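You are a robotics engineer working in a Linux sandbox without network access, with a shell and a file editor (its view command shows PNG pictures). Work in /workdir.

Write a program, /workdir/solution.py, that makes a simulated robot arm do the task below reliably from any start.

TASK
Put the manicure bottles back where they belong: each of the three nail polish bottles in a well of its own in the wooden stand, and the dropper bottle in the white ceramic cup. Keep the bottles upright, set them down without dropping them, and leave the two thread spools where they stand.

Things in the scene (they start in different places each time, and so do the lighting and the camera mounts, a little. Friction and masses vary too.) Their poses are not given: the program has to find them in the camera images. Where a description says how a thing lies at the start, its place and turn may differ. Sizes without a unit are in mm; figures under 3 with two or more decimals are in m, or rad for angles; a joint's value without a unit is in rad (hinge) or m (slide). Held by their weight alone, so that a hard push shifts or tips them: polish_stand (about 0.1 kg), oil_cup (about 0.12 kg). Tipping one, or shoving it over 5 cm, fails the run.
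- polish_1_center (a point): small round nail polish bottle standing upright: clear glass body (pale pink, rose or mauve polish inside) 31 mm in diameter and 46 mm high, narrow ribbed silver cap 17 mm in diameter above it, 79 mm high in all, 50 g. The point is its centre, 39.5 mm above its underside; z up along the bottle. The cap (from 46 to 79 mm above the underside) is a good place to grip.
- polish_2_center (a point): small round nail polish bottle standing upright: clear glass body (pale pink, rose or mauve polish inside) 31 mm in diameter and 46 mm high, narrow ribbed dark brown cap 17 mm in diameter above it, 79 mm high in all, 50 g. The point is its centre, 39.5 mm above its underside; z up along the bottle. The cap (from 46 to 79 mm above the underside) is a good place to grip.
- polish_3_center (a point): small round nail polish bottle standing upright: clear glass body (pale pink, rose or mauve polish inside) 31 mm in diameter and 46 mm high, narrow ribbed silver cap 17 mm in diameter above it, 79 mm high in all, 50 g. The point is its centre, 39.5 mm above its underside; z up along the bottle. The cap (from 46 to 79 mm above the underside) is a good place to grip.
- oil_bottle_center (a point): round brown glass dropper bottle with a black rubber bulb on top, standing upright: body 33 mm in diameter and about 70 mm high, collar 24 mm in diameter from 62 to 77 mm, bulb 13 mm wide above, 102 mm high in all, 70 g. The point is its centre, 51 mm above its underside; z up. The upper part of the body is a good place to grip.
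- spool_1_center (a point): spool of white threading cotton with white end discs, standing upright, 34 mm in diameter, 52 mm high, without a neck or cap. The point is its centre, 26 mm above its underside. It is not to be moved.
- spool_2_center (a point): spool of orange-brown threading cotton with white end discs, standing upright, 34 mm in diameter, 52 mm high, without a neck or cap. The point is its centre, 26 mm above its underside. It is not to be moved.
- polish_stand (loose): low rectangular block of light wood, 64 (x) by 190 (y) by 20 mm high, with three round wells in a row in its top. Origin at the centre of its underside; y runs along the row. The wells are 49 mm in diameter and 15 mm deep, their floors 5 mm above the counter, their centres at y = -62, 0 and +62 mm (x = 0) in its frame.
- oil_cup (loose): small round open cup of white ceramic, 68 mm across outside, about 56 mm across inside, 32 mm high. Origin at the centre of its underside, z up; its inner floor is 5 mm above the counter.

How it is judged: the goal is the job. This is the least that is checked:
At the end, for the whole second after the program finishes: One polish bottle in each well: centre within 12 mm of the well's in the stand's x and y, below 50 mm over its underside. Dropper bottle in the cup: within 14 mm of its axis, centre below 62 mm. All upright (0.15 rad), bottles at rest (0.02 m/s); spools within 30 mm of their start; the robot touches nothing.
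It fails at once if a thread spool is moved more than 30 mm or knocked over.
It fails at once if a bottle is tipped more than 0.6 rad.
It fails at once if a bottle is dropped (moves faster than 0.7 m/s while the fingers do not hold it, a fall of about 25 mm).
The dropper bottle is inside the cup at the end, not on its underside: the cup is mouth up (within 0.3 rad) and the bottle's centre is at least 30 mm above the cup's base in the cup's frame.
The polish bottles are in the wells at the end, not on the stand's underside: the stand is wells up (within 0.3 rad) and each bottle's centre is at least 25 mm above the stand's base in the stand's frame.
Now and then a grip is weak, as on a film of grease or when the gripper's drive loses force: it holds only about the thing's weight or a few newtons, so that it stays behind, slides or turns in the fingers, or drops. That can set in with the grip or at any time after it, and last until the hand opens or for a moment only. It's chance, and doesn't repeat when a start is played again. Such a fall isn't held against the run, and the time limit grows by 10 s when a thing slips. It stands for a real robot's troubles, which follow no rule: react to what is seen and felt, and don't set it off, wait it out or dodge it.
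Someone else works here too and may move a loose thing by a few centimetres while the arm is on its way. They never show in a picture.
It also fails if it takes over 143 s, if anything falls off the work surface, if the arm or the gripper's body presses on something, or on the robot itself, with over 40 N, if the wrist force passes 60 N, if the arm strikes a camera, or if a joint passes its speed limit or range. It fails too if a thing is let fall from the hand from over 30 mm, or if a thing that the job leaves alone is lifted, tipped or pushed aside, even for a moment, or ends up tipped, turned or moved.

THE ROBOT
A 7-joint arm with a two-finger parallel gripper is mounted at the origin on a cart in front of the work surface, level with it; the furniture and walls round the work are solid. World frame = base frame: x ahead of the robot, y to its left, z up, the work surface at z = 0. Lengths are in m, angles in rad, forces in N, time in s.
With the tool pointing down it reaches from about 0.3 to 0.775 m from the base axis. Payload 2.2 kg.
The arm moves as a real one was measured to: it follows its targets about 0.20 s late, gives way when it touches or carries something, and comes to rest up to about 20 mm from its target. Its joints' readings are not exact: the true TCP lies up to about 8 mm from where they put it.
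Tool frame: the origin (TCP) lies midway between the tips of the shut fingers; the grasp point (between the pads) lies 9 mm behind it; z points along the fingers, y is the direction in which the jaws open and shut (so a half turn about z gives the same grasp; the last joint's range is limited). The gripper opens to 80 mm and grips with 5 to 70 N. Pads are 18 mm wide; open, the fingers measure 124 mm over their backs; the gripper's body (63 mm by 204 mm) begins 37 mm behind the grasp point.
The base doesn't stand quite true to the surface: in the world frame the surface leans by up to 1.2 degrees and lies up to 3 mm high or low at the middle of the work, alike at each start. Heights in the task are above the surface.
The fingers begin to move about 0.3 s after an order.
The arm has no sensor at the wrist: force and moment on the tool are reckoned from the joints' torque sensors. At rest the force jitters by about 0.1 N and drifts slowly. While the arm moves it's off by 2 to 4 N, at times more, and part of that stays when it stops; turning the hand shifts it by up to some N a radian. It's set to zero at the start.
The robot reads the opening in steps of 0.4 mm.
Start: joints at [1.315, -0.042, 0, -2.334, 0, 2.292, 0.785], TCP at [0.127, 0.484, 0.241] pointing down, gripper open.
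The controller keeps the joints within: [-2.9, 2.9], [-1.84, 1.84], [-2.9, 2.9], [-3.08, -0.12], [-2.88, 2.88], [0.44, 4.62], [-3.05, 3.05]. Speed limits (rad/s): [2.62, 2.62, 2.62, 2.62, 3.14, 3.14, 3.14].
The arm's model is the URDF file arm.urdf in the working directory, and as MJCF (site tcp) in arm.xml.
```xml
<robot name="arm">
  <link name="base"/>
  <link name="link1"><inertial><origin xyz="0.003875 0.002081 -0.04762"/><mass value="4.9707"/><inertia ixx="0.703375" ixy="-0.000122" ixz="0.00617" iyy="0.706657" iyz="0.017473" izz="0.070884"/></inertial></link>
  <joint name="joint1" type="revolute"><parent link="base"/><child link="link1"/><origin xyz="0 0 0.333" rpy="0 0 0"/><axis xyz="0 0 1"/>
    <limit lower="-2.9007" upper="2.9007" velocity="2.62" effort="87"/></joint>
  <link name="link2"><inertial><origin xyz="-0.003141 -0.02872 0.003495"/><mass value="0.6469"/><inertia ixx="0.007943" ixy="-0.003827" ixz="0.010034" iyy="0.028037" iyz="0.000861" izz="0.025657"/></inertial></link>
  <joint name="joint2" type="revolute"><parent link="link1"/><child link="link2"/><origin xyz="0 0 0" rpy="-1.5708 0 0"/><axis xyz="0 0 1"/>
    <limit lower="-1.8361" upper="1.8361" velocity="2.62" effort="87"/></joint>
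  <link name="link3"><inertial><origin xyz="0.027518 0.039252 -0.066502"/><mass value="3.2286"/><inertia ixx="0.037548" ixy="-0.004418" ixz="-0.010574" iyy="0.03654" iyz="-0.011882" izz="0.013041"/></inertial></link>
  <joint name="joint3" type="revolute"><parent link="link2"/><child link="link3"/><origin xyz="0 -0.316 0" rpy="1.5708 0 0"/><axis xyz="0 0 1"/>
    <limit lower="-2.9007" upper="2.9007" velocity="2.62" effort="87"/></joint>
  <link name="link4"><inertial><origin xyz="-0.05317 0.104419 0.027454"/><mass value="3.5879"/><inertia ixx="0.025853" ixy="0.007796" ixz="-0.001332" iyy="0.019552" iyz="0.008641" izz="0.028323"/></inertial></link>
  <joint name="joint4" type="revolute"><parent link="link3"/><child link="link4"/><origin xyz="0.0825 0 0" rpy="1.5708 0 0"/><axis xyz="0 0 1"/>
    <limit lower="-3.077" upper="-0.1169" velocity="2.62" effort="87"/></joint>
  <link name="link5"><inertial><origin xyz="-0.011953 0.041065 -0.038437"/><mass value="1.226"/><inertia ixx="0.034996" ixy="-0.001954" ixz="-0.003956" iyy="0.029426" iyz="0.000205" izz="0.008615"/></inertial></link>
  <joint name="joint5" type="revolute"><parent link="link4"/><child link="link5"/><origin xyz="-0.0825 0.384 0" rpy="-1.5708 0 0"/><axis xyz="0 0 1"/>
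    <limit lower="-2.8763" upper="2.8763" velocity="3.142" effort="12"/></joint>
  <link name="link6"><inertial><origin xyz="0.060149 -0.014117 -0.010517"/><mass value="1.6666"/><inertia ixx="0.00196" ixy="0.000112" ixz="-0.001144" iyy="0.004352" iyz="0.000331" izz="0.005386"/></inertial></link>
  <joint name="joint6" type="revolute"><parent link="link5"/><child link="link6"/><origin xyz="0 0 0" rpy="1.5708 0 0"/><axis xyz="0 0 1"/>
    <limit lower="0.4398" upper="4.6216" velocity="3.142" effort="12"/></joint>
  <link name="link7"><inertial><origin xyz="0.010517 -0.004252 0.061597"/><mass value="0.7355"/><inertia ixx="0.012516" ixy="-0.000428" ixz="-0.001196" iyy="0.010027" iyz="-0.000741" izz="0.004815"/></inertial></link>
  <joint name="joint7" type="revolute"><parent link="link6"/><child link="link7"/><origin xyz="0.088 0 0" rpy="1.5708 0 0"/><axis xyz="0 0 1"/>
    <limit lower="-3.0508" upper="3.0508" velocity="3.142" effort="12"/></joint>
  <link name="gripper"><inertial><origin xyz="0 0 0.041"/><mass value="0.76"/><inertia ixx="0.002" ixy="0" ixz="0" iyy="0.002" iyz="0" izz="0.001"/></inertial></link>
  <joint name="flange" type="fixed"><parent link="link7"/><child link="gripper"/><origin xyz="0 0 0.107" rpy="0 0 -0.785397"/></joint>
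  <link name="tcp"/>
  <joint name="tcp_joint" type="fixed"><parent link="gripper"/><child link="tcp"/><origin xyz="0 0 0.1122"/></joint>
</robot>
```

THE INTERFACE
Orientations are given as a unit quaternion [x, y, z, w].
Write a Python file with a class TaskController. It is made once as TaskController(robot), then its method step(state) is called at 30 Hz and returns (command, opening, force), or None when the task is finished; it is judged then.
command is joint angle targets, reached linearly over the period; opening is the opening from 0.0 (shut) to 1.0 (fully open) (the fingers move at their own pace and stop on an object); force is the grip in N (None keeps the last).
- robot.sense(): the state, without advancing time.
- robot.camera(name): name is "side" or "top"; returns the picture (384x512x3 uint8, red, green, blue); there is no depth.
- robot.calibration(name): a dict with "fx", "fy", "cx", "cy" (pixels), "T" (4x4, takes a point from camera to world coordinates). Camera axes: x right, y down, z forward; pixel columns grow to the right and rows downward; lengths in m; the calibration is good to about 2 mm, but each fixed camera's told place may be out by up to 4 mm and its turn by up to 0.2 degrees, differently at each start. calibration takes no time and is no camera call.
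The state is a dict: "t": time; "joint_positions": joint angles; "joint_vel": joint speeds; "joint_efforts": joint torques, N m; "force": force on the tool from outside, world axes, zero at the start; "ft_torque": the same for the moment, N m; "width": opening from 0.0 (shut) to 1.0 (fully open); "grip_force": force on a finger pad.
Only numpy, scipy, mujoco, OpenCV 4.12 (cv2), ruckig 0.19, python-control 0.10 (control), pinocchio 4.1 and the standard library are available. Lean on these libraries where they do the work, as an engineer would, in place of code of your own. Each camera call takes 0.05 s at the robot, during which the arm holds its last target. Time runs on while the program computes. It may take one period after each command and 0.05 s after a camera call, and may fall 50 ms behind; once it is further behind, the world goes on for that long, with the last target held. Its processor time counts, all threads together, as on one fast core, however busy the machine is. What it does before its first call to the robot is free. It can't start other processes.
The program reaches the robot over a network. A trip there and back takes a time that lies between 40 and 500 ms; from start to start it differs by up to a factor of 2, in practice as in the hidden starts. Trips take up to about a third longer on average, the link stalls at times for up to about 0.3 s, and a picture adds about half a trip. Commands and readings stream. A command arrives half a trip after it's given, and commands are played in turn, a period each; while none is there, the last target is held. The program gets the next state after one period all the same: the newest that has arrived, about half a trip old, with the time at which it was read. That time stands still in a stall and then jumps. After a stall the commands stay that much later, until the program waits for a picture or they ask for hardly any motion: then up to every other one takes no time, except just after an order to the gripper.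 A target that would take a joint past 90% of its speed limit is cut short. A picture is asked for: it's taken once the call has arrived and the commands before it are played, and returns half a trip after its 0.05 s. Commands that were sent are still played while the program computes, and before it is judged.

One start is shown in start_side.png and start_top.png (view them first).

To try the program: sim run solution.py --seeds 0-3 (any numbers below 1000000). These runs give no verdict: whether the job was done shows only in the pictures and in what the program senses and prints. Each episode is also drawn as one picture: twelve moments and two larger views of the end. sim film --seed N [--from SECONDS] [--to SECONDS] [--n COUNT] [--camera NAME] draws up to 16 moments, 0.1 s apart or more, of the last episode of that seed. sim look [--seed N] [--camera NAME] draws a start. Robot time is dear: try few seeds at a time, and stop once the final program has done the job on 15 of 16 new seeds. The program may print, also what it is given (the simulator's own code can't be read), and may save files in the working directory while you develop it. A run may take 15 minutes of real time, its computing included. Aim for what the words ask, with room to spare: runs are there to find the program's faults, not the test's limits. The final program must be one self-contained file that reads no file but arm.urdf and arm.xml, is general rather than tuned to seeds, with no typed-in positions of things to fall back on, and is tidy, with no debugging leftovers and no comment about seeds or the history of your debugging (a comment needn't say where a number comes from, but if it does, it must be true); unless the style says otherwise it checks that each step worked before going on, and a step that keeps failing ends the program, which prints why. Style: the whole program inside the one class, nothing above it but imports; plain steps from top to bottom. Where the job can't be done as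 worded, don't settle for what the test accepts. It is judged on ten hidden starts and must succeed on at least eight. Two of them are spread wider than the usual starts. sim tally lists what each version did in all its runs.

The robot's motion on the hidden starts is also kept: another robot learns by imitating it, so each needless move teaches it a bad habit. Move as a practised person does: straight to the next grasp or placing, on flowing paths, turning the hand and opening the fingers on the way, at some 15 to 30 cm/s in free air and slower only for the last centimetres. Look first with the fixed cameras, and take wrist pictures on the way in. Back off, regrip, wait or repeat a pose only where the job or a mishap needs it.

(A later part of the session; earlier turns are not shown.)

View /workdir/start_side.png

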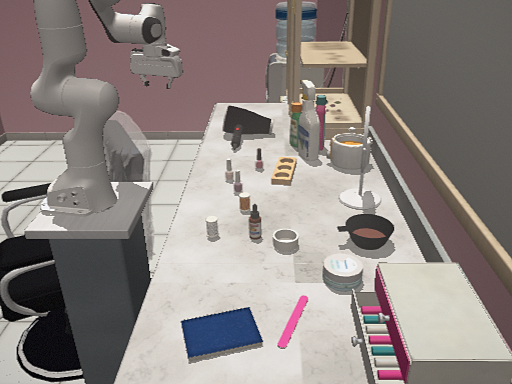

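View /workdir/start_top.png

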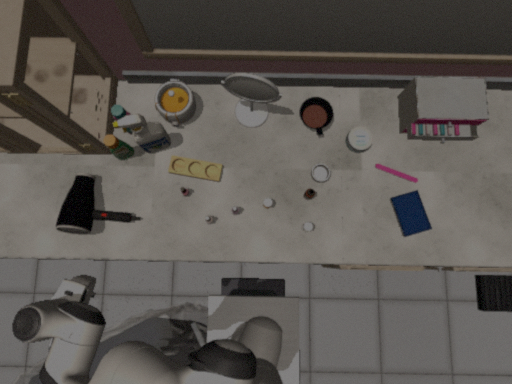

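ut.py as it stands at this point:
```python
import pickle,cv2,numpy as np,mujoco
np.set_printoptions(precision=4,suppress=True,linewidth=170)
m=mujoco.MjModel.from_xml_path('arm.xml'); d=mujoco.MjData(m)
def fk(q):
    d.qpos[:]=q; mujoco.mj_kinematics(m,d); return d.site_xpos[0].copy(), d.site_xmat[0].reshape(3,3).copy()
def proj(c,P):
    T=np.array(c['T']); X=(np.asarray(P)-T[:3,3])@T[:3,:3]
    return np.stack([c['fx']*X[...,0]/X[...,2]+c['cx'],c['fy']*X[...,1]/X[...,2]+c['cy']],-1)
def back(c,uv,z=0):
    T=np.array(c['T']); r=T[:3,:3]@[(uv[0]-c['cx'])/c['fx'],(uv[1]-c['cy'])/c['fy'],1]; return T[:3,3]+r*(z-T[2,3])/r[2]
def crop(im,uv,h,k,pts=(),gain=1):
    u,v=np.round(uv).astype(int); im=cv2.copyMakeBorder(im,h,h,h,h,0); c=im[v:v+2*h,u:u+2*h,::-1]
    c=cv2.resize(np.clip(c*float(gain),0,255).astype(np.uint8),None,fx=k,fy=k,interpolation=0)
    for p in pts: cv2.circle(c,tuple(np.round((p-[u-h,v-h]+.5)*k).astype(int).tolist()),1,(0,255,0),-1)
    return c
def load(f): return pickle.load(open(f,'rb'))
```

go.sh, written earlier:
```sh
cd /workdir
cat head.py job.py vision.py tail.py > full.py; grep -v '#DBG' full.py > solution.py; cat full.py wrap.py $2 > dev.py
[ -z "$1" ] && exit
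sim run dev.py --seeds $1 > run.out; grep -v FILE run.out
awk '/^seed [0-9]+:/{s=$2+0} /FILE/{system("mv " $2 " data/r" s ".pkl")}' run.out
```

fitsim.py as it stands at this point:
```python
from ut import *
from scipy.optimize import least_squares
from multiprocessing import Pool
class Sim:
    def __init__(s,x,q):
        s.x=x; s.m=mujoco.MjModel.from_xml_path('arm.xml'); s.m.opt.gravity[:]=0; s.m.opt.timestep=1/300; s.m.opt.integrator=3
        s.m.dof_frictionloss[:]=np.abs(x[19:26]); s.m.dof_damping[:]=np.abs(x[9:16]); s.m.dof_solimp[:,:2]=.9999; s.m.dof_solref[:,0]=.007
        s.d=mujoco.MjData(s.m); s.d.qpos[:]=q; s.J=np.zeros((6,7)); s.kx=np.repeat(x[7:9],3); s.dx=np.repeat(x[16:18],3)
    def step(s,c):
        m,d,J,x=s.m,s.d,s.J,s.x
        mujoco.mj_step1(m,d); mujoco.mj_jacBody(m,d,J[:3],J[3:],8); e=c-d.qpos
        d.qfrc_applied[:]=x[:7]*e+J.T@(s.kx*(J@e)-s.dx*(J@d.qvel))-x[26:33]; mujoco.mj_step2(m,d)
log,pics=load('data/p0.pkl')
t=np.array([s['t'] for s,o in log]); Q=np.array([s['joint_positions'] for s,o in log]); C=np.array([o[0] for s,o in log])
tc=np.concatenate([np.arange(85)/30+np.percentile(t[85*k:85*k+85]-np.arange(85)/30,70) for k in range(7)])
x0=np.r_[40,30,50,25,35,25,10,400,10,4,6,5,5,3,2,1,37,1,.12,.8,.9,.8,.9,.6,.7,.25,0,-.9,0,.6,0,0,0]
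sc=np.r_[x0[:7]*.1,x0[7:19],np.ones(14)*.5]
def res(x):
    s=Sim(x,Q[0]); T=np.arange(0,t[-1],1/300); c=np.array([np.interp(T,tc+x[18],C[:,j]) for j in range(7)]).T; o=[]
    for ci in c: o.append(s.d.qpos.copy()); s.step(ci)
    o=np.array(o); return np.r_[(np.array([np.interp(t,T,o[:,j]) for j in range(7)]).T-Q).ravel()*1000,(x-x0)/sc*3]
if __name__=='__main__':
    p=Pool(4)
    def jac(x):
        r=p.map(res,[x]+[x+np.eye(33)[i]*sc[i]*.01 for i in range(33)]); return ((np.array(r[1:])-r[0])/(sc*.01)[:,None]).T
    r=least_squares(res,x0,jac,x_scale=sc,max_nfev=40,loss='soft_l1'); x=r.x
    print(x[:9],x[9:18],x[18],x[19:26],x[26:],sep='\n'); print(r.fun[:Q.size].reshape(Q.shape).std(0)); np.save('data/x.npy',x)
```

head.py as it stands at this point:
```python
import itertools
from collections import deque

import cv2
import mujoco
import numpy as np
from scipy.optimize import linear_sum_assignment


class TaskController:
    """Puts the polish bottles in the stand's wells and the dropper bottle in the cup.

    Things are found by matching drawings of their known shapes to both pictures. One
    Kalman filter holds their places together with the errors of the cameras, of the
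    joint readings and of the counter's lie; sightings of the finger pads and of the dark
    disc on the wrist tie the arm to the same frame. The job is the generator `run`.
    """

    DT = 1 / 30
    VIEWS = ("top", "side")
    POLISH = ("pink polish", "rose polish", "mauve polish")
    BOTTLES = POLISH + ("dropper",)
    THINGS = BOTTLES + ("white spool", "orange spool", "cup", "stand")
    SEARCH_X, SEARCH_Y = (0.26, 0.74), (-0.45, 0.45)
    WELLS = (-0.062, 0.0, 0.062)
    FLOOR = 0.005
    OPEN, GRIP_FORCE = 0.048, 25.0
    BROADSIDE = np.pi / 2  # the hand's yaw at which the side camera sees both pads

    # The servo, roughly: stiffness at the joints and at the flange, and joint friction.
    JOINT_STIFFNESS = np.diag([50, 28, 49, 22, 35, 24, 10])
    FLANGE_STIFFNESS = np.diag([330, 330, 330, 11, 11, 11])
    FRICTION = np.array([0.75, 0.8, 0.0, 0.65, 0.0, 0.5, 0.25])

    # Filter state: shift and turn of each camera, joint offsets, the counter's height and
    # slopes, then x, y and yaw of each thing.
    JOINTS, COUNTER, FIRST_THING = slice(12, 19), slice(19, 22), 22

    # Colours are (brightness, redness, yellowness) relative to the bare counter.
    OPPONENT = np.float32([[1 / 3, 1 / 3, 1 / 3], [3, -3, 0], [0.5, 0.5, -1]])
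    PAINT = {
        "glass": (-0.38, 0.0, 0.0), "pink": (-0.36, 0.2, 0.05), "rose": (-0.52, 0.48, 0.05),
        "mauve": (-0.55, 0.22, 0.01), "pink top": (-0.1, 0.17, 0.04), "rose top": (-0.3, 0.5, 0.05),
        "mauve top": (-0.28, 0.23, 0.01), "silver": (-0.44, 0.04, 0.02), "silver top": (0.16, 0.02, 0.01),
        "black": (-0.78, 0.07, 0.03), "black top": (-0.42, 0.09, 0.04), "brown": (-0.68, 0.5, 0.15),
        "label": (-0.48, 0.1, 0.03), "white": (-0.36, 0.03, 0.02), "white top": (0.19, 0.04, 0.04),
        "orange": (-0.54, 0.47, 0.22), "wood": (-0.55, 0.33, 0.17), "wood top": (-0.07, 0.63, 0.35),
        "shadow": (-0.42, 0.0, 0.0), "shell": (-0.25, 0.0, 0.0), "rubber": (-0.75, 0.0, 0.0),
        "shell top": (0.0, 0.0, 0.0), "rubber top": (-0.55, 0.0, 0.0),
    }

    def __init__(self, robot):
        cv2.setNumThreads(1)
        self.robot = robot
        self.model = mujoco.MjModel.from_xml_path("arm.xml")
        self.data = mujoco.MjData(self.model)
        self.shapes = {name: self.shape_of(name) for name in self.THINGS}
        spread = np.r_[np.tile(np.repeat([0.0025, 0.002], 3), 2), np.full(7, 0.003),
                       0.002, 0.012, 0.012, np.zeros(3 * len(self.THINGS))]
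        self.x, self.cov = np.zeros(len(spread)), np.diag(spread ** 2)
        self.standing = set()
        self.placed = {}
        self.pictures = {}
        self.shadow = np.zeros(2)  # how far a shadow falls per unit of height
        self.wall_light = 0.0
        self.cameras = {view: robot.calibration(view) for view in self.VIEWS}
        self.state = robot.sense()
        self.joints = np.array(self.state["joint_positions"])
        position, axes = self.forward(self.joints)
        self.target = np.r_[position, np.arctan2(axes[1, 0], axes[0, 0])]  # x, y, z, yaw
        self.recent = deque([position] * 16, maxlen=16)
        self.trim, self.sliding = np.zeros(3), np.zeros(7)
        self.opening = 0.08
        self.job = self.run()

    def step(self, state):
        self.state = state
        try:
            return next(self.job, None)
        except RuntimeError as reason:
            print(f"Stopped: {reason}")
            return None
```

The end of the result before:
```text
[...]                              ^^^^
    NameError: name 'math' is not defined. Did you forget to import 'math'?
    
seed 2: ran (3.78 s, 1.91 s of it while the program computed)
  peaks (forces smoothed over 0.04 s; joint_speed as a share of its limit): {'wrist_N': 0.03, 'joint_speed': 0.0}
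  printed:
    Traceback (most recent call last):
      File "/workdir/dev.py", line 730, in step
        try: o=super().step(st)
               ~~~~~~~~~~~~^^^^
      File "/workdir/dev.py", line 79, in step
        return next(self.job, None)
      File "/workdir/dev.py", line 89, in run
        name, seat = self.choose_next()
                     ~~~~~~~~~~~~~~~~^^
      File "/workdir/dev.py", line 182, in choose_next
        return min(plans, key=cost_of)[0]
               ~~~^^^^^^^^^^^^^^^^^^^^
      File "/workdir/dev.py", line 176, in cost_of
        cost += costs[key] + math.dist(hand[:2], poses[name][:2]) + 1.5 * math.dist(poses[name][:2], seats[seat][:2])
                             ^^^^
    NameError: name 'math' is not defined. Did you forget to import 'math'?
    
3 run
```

```bash
cd /workdir; grep -q '^import math' head.py || sed -i 's/^import itertools$/import itertools\nimport math/' head.py; bash go.sh
cat > dry.py <<'E'
from ut import *
from fitsim import Sim
import sys,solution,collections
D=load(f'data/s{sys.argv[1]}.pkl'); sim=Sim(np.load('data/x.npy'),[1.315,-.042,0,-2.334,0,2.292,.785])
st=dict(t=0,joint_positions=sim.d.qpos.copy(),joint_vel=np.zeros(7),force=np.zeros(3),width=1,grip_force=0)
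class R:
    camera=lambda v:D[v]; calibration=lambda v:D['cal_'+v]; sense=lambda:st
c=solution.TaskController(R); qs=collections.deque([sim.d.qpos.copy()]*5); vmax=0
while (o:=c.step(st)):
    qs.append(o[0]); q=qs.popleft()
    for i in range(10): sim.step(q)
    st=dict(t=st['t']+1/30,joint_positions=sim.d.qpos.copy(),joint_vel=sim.d.qvel.copy(),force=np.zeros(3),width=max(o[1],.22),grip_force=25*(o[1]==0)); vmax=max(vmax,abs(sim.d.qvel).max())
print(st['t'],vmax)
E
python dry.py 1 && bash go.sh 1-2
```

```text
rose polish grip 3.3666666666666645 17.6 25 [ 1.6 -0.2 -7.8]
rose polish touch 6.9333333333333185 0.0 [  0.8   1.1 -14.8]
dropper grip 9.899999999999975 17.6 25 [1.1 0.  1.6]
dropper touch 13.16666666666663 0.0 [  0.7   0.1 -16.7]
mauve polish grip 15.833333333333288 17.6 25 [ 0.1 -0.2 -7. ]
mauve polish touch 19.800000000000143 0.0 [  0.2   0.3 -14.6]
pink polish grip 22.733333333333622 17.6 25 [ 1.3 -1.2  0.5]
pink polish touch 26.033333333333786 0.0 [ -2.1   0.2 -14.2]
27.100000000000506 1.0949188000700878
seed 1: ran (39.9 s, 2.13 s of it while the program computed)
  peaks (forces smoothed over 0.04 s; joint_speed as a share of its limit): {'wrist_N': 7.86, 'joint_speed': 0.42}
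  printed:
    rose polish grip 7.525 16.194782608695654 24.910637194407173 [-1.6 -0.9 -0.4]
    rose polish touch 11.5667 0.033613761635255736 [  1.    0.4 -14.2]
    dropper grip 16.575 22.74981366459627 23.4089630030212 [-2.5  0.1 -1.7]
    dropper touch 19.9167 4.281060200886879 [2.1 0.2 0.2]
    mauve polish grip 24.3833 16.580372670807453 25.001318156719208 [-3.3 -1.1 -0.9]
    mauve polish touch 28.2 19.398203893345503 [-1.3  0.   1.2]
    pink polish grip 33.0917 16.580372670807453 24.972700774669647 [-0.8 -0.3 -0.2]
    pink polish touch 36.3833 4.344589359815673 [ 1.  -0.3  0.3]
seed 2: ran (42.93 s, 2.38 s of it while the program computed)
  peaks (forces smoothed over 0.04 s; joint_speed as a share of its limit): {'wrist_N': 30.59, 'joint_speed': 0.25}; upsets: ['polish_1 was moved 19 mm at 17.9 s']
  printed:
    mauve polish grip 7.9 16.580372670807453 24.92088882776443 [-2.2  0.3 -0.8]
    mauve polish touch 11.4167 4.246974835514287 [-2.4  0.  -0.1]
    rose polish grip 16.175 16.194782608695654 24.808194525539875 [-1.1  0.5 -0.3]
    rose polish touch 20.0917 4.514832448526244 [2.1 0.8 0.3]
    pink polish grip 25.7083 10.410931677018633 28.253074813401327 [-18.5  -0.1 -26.1]
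    pink polish touch 29.675 0.8564958719230061 [-0.4 -1.3 -9.1]
    dropper grip 36.0583 25.063354037267082 21.05489381327061 [-1.3 -1.8 -0.5]
    dropper touch 39.25 7.89695544582806 [ 4.2 -2.5  6.2]
seed 1 drawn, picture: /workdir/pics/film_23_1.png
seed 2 drawn, picture: /workdir/pics/film_23_2.png
2 run
```

View /workdir/pics/film_23_1.png

```bash
cd /workdir; cat > shots.py <<'E'
from ut import *
import sys
rows=[]
for s in sys.argv[1:]:
    D=load(f'data/r{s}.pkl'); r=[crop(S['side'],proj(D['cams']['side'],S['target'][:3]-[0,0,.055]),40,5) for S in D['shots'][1:]]
    r+=[r[0]*0]*(-len(r)%5); rows+=[np.hstack(r[i:i+5]) for i in range(0,len(r),5)]
cv2.imwrite('a.png',np.vstack(rows))
E
cat > plot.py <<'E'
from ut import *
import sys
L=load(f'data/r{sys.argv[1]}.pkl')['log'][:-1]; t=np.array([l[0]['t'] for l in L]); t0,t1=(float(a) for a in sys.argv[2:4]) if len(sys.argv)>2 else (t[1],t[-1])
P=np.array([fk(l[0]['joint_positions'])[0] for l in L]); T=np.array([l[2][:3] for l in L]); F=np.array([l[0]['force'] for l in L])
def pl(n,Y,lo,hi):
    im=np.full((260,1900,3),255,np.uint8)
    for k in range(int(t0)+1,int(t1)+1): x=int((k-t0)/(t1-t0)*1900); im[:,min(x,1899)]=225; cv2.putText(im,str(k),(x,255),0,.4,(0,0,0))
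    for v in np.linspace(lo,hi,5)[1:]: y=int((hi-v)/(hi-lo)*259); im[y]=200; cv2.putText(im,'%g'%v,(0,y+12),0,.4,(0,0,0))
    for y,c in zip(Y.T,[(0,0,255),(0,160,0),(255,0,0)]): cv2.polylines(im,[np.int32(np.c_[(t-t0)/(t1-t0)*1900,(hi-y)/(hi-lo)*259])],False,c,1,16)
    return cv2.putText(im,n,(50,15),0,.5,(0,0,0))
cv2.imwrite('b.png',np.vstack([pl('z',np.c_[T[:,2],P[:,2]],.04,.2),pl('pos-target',(P-T)*1000,-10,10),pl('trim',np.array([l[3] for l in L])*1000,-10,10),pl('F',F,-10,10),pl('width,grip',np.array([[l[0]['width']*80,l[0]['grip_force']] for l in L]),0,60)]))
E
python shots.py 1 2; python plot.py 1 4 30
```

View /workdir/a.png

View /workdir/b.png

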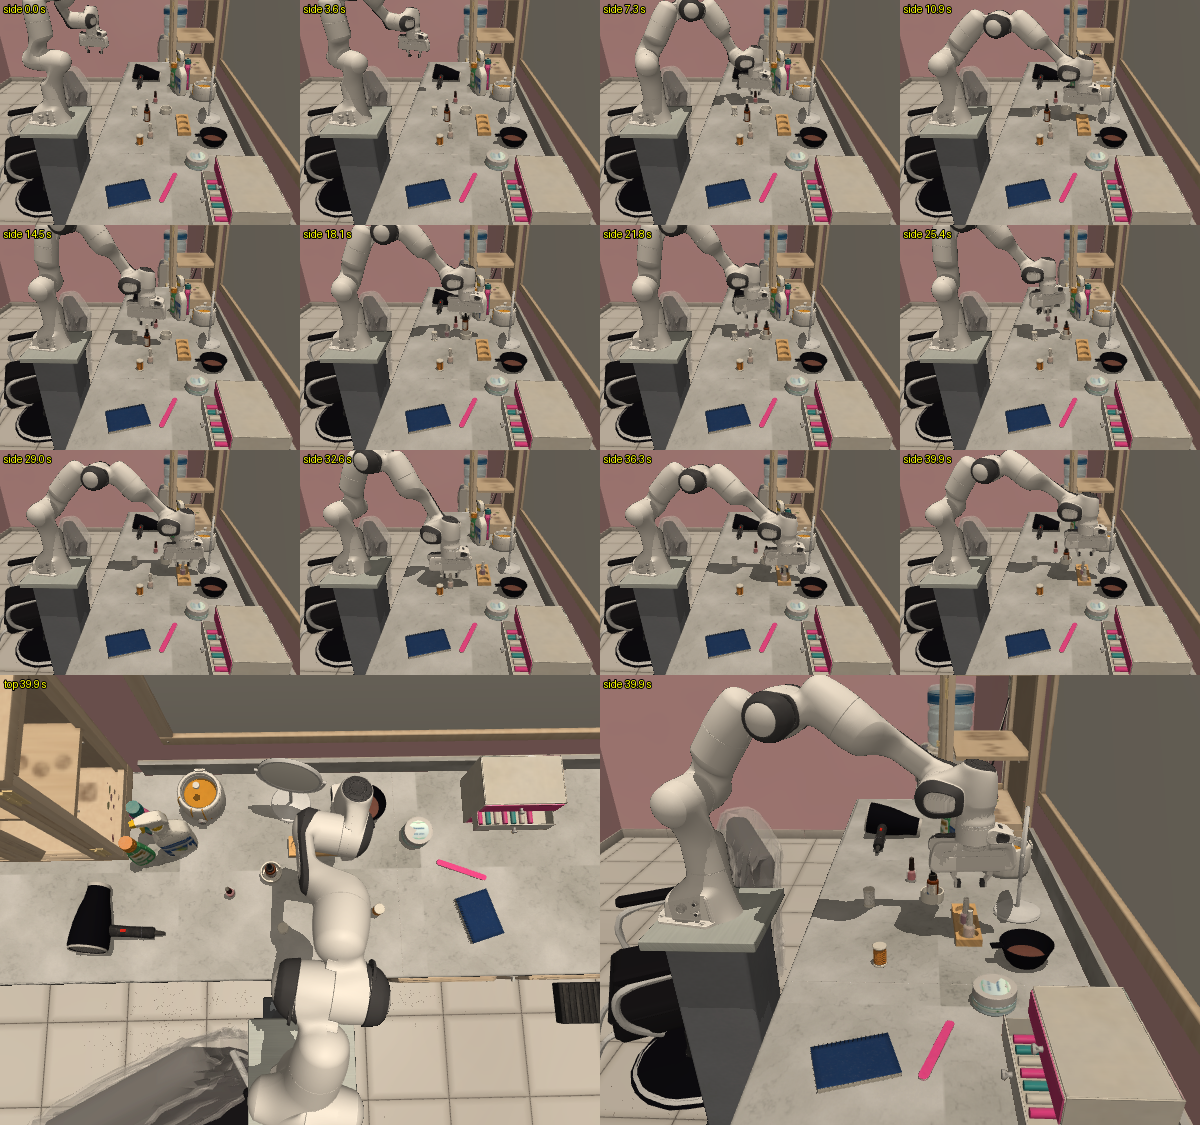

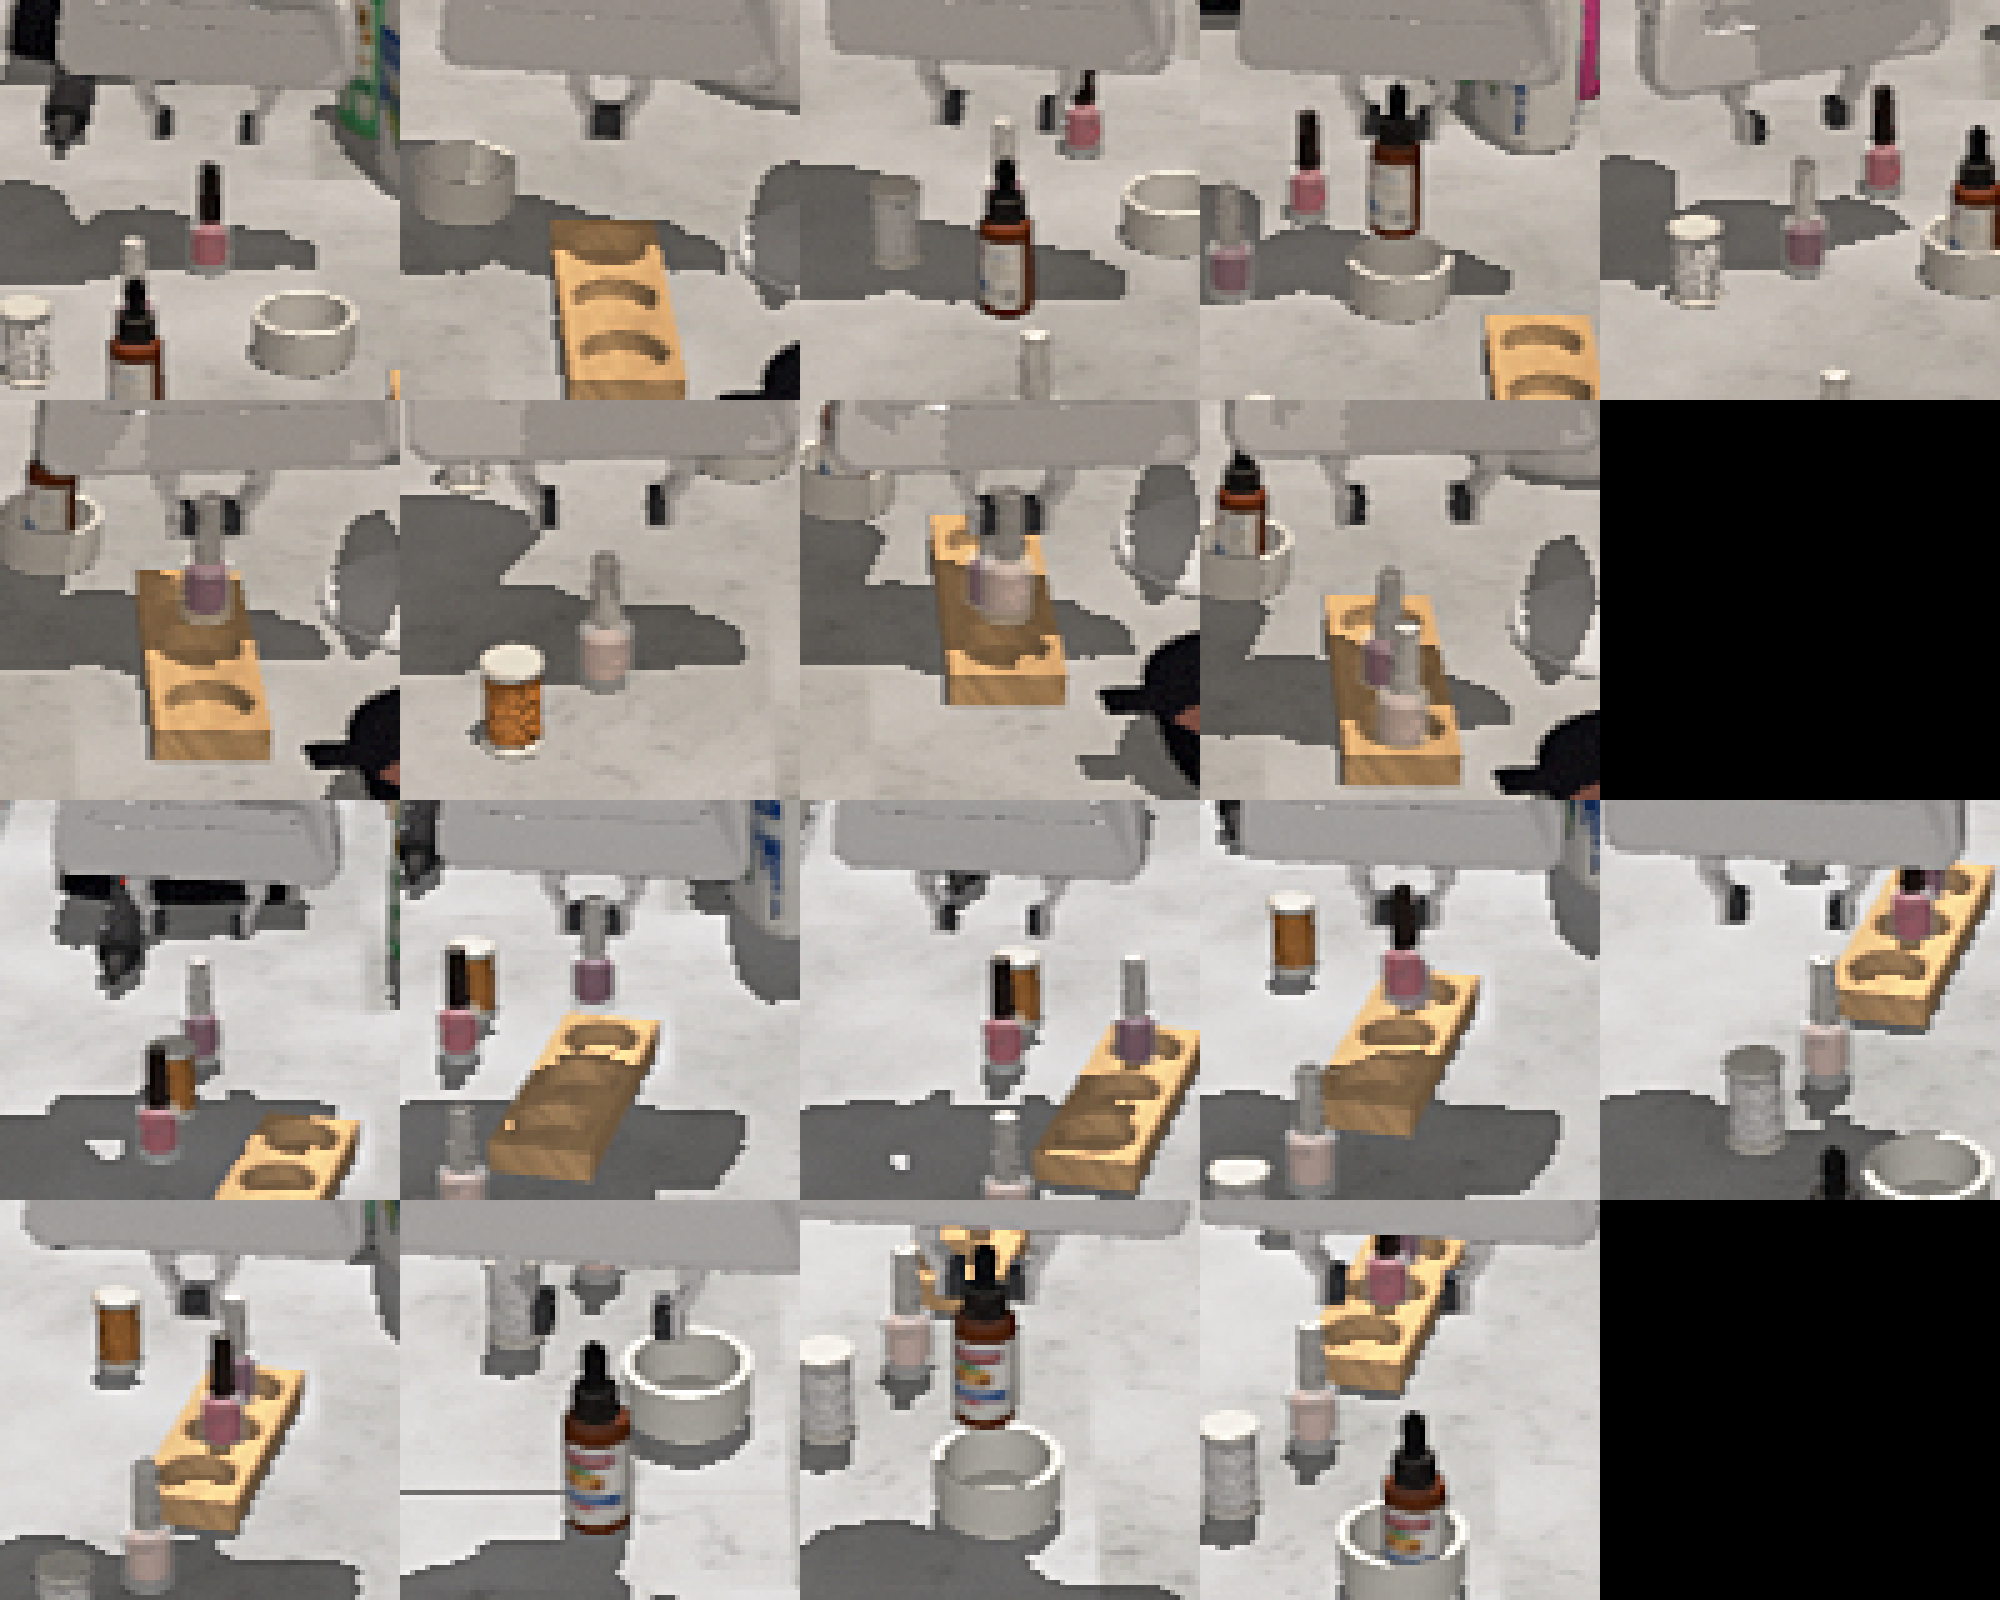

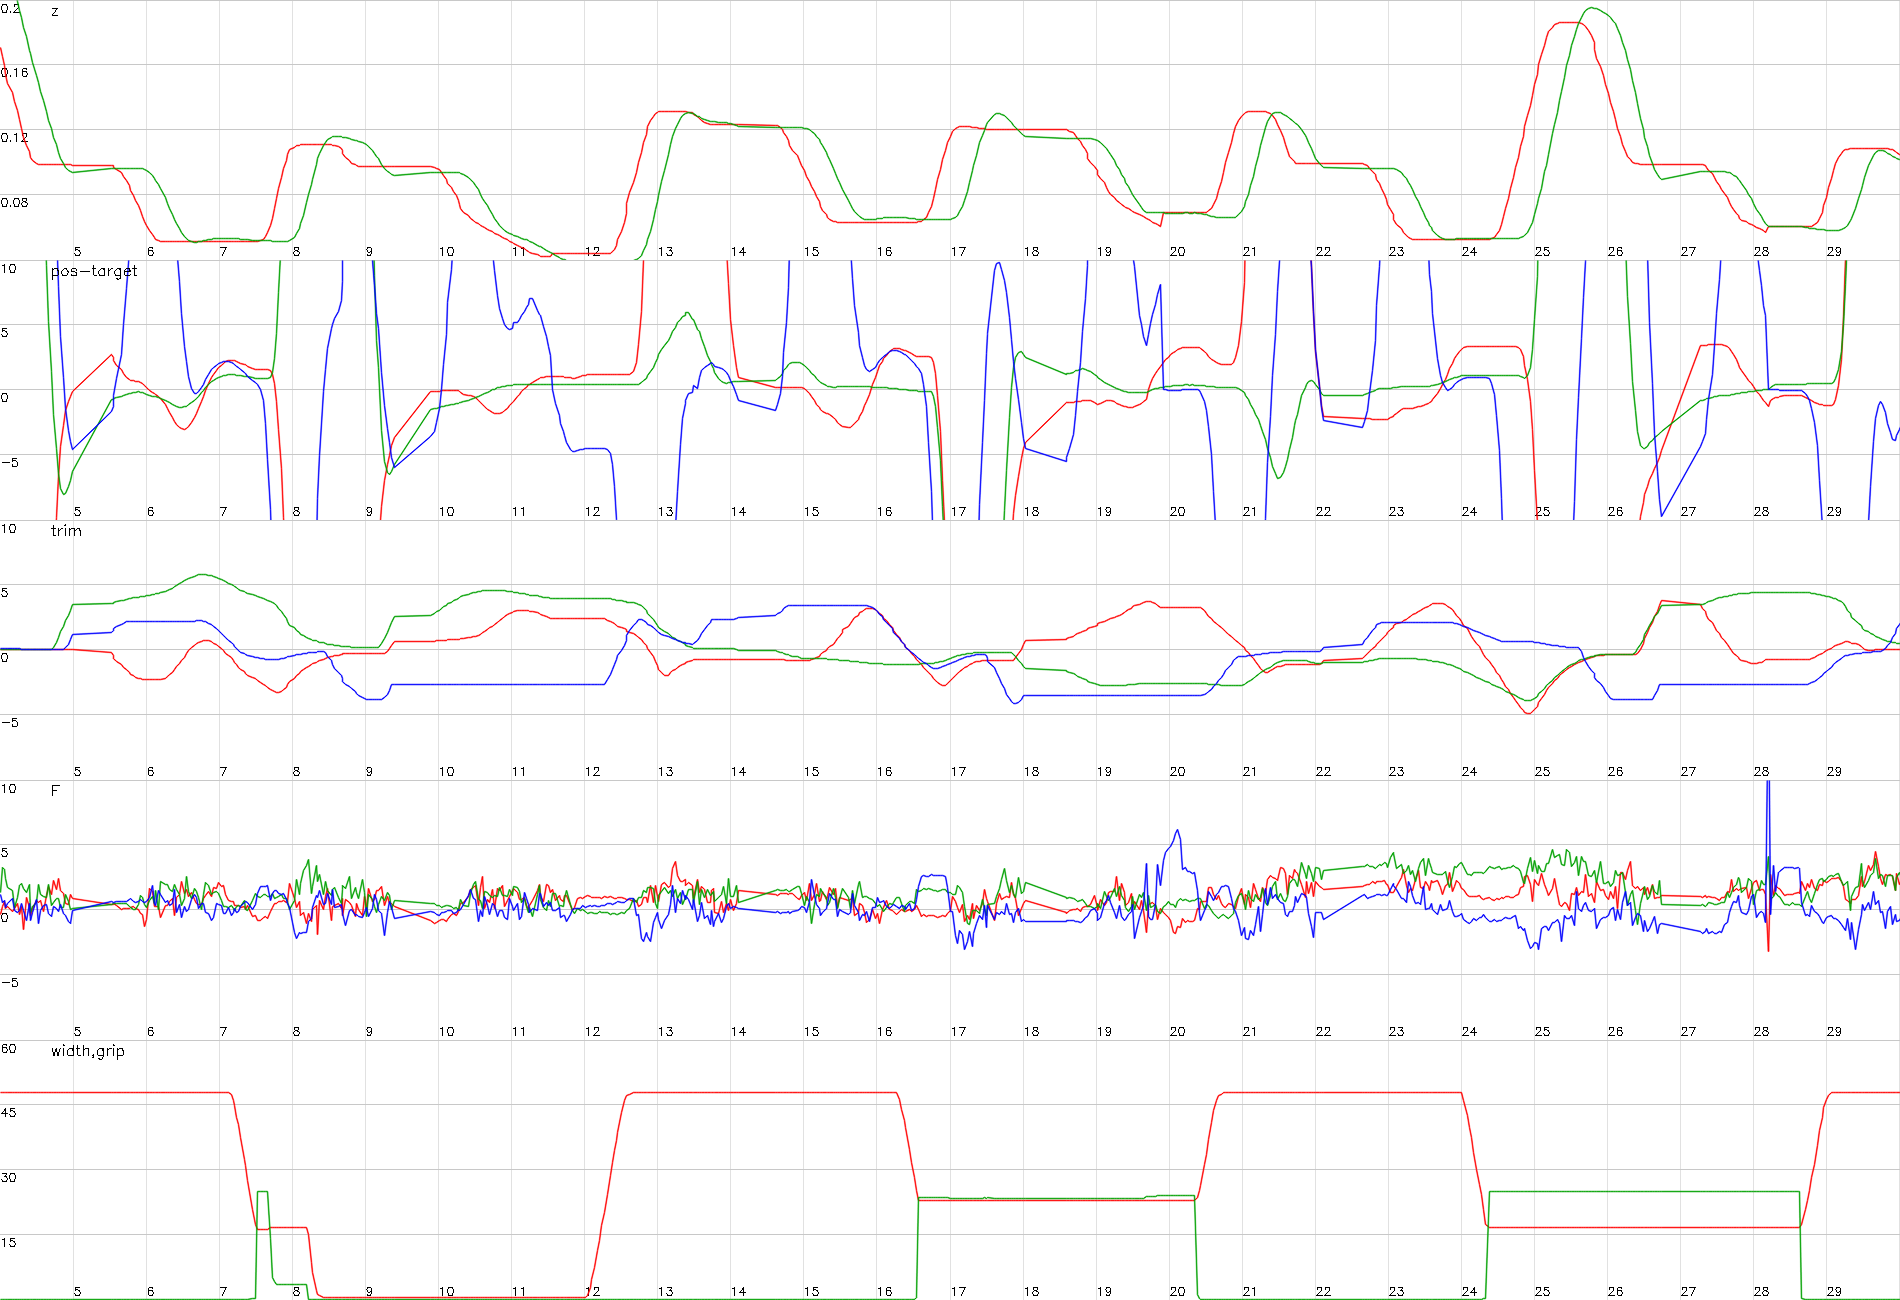

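```bash
cd /workdir; cat > fit2.py <<'E'
from ut import *
from fitsim import Sim
from scipy.optimize import least_squares
from multiprocessing import Pool
segs=[]
for s in (1,2):
    D=load(f'data/r{s}.pkl'); L=D['log'][:-1]; t=np.array([l[0]['t'] for l in L]); Q=np.array([l[0]['joint_positions'] for l in L]); C=np.array([l[1][0] for l in L])
    b=[S['i'] for S in D['shots']]; tc=np.zeros(len(t))
    for i,j in zip(b,b[1:]): n=np.arange(j-i)/30; tc[i:j]=n+np.percentile(t[i:j]-n,70)
    tc=np.maximum.accumulate(tc); op=np.array([l[1][1] for l in L]); w=np.ones(len(t))
    for k in np.flatnonzero(np.diff(op)>0): w[k-10:k+35]=0
    if s==2: w[(t>23)&(t<27.5)]=0
    segs.append((t,Q,C,tc,w))
x0=np.r_[40,30,50,25,35,25,10,400,10,4,6,5,5,3,2,1,37,1,.15,.8,.9,.8,.9,.6,.7,.25,0,-.9,0,.6,0,0,0,.15,.04,np.full(7,.15)]
sc=np.r_[x0[:7]*.1,x0[7:19],np.ones(14)*.5,.15,.1,np.full(7,.3)]; N=len(x0)
def mk(x,q):
    s=Sim(x,q); s.m.dof_armature[:]=np.abs(x[35:42])+.02; return s
def res(x):
    R=[]
    for (t,Q,C,tc,w),dl in zip(segs,x[[18,33]]):
        s=mk(x,Q[0]); T=np.arange(t[1]-.2,t[-1],1/300); c=np.array([np.interp(T,tc+dl,C[:,j]) for j in range(7)]).T; o=[]; f=c[0].copy()
        for ci in c: o.append(s.d.qpos.copy()); f+=(ci-f)*(1-np.exp(-1/300/abs(x[34]))); s.step(f)
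        o=np.array(o); R.append((np.array([np.interp(t,T,o[:,j]) for j in range(7)]).T-Q)*1000*w[:,None])
    return np.r_[np.vstack(R).ravel(),(x-x0)/sc*4]
if __name__=='__main__':
    p=Pool(4)
    def jac(x):
        r=p.map(res,[x]+[x+np.eye(N)[i]*sc[i]*.01 for i in range(N)]); return ((np.array(r[1:])-r[0])/(sc*.01)[:,None]).T
    r=least_squares(res,x0,jac,x_scale=sc,max_nfev=30,loss='soft_l1'); x=r.x
    print(x[:9],x[9:18],x[[18,33,34]],x[19:26],x[26:33],x[35:],sep='\n'); print(r.fun[:-N].reshape(-1,7).std(0),np.median(abs(r.fun[:-N].reshape(-1,7)),0)); np.save('data/x2.npy',x)
E
time OMP_NUM_THREADS=1 python fit2.py; python plot.py 2 31 42; cp data/r1.pkl data/r901.pkl; cp data/r2.pkl data/r902.pkl; python -c "
from ut import *
for s in (1,2):
  D=load(f'data/r{s}.pkl'); [print(o) for o in D['obs'] if o[0]=='hand']; print(D['x'][12:22]*1000)
  for S in D['shots']: print([(round(v['t'],2),np.abs(v['joint_vel']).max().round(3)) for v in S['states'].values()])
"
```

View /workdir/b.png

```text
[ 38.4668  30.9004  48.6783  23.677   35.0002  24.8857  10.0997 384.2497  18.4587]
[ 5.34    7.3369  5.4039  6.1189  2.9912  2.3646  1.3099 36.0178  2.327 ]
[0.2231 0.2563 0.0232]
[0.7657 1.0733 0.7204 0.7729 0.5985 0.6999 0.4165]
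[ 0.0785 -1.8882  0.2066  1.2278  0.0075  0.3517 -0.0229]
[ 0.145   0.1296  0.1477  0.1034  0.151  -0.0001  0.0235]
[12.5675  8.5501  0.2665  8.3565  0.0081  5.9783 12.5268] [0.3202 0.8281 0.1613 0.7104 0.0046 0.7013 0.325 ]
('hand', 'top', 0.9, 1.0, array([-0.13,  0.05]), 0.0)
('hand', 'side', 0.88, 0.9, array([-1.26, -0.15]), 3.9)
('hand', 'top', 0.87, 1.0, array([-0.64, -0.26]), 1.6)
('hand', 'side', 0.84, 0.85, array([-0.48, -0.38]), 1.0)
('hand', 'top', 0.74, 1.0, array([-0.22, -0.4 ]), 1.2)
('hand', 'side', 0.85, 0.99, array([-0.45,  0.02]), 1.0)
('hand', 'top', 0.89, 1.0, array([ 0.24, -0.02]), 0.2)
('hand', 'side', 0.76, 0.8, array([-0.17, -0.23]), 0.2)
('hand', 'top', 0.73, 1.0, array([-0.11, -0.31]), 0.5)
('hand', 'side', 0.89, 0.83, array([-0.27, -0.27]), 0.4)
[ 0.8475  0.4382  0.9997 -2.216   0.2829 -3.7012 -0.     -2.8307 -6.0027 -8.8204]
[(0.17, np.float64(0.002)), (0.41, np.float64(0.001))]
[(5.26, np.float64(0.019)), (5.49, np.float64(0.004))]
[(9.63, np.float64(0.039)), (9.87, np.float64(0.003))]
[(14.34, np.float64(0.005)), (14.57, np.float64(0.003))]
[(18.32, np.float64(0.017)), (18.53, np.float64(0.005))]
[(22.38, np.float64(0.01)), (22.61, np.float64(0.002))]
[(26.98, np.float64(0.053)), (27.23, np.float64(0.002))]
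[(30.79, np.float64(0.008)), (31.02, np.float64(0.003))]
[(34.96, np.float64(0.043)), (35.18, np.float64(0.006))]
[(38.27, np.float64(0.042)), (38.5, np.float64(0.003))]
('hand', 'top', 0.79, 1.0, array([ 1.12, -1.46]), 2.5)
('hand', 'top', 0.86, 1.0, array([-0.57, -0.12]), 1.4)
('hand', 'side', 0.8, 0.82, array([-1.53, -0.61]), 5.3)
('hand', 'top', 0.85, 1.0, array([ 0.31, -0.27]), 0.6)
('hand', 'side', 0.74, 1.0, array([-0.43, -0.42]), 1.2)
('hand', 'top', 0.64, 1.0, array([-0.84,  0.35]), 2.6)
('hand', 'side', 0.79, 0.89, array([ 1.09, -0.25]), 3.2)
('hand', 'top', 0.87, 1.0, array([ 0.52, -0.76]), 4.8)
('hand', 'side', 0.61, 0.7, array([ 0.2 , -0.39]), 0.3)
[ -1.1714   0.1028  -0.4555  -0.6733   1.7318  -2.0663   0.      -2.1352  -5.426  -10.0663]
[(0.24, np.float64(0.001)), (0.5, np.float64(0.002))]
[(5.41, np.float64(0.013)), (5.67, np.float64(0.002))]
[(10.08, np.float64(0.012)), (10.33, np.float64(0.003))]
[(13.82, np.float64(0.015)), (14.03, np.float64(0.003))]
[(18.65, np.float64(0.026)), (18.89, np.float64(0.004))]
[(22.72, np.float64(0.006)), (22.96, np.float64(0.002))]
[(27.76, np.float64(0.035)), (27.98, np.float64(0.005))]
[(33.25, np.float64(0.046)), (33.51, np.float64(0.005))]
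[(37.85, np.float64(0.008)), (38.12, np.float64(0.002))]
[(41.25, np.float64(0.043)), (41.5, np.float64(0.006))]

real	2m39.626s
user	8m26.908s
sys	0m0.756s
```

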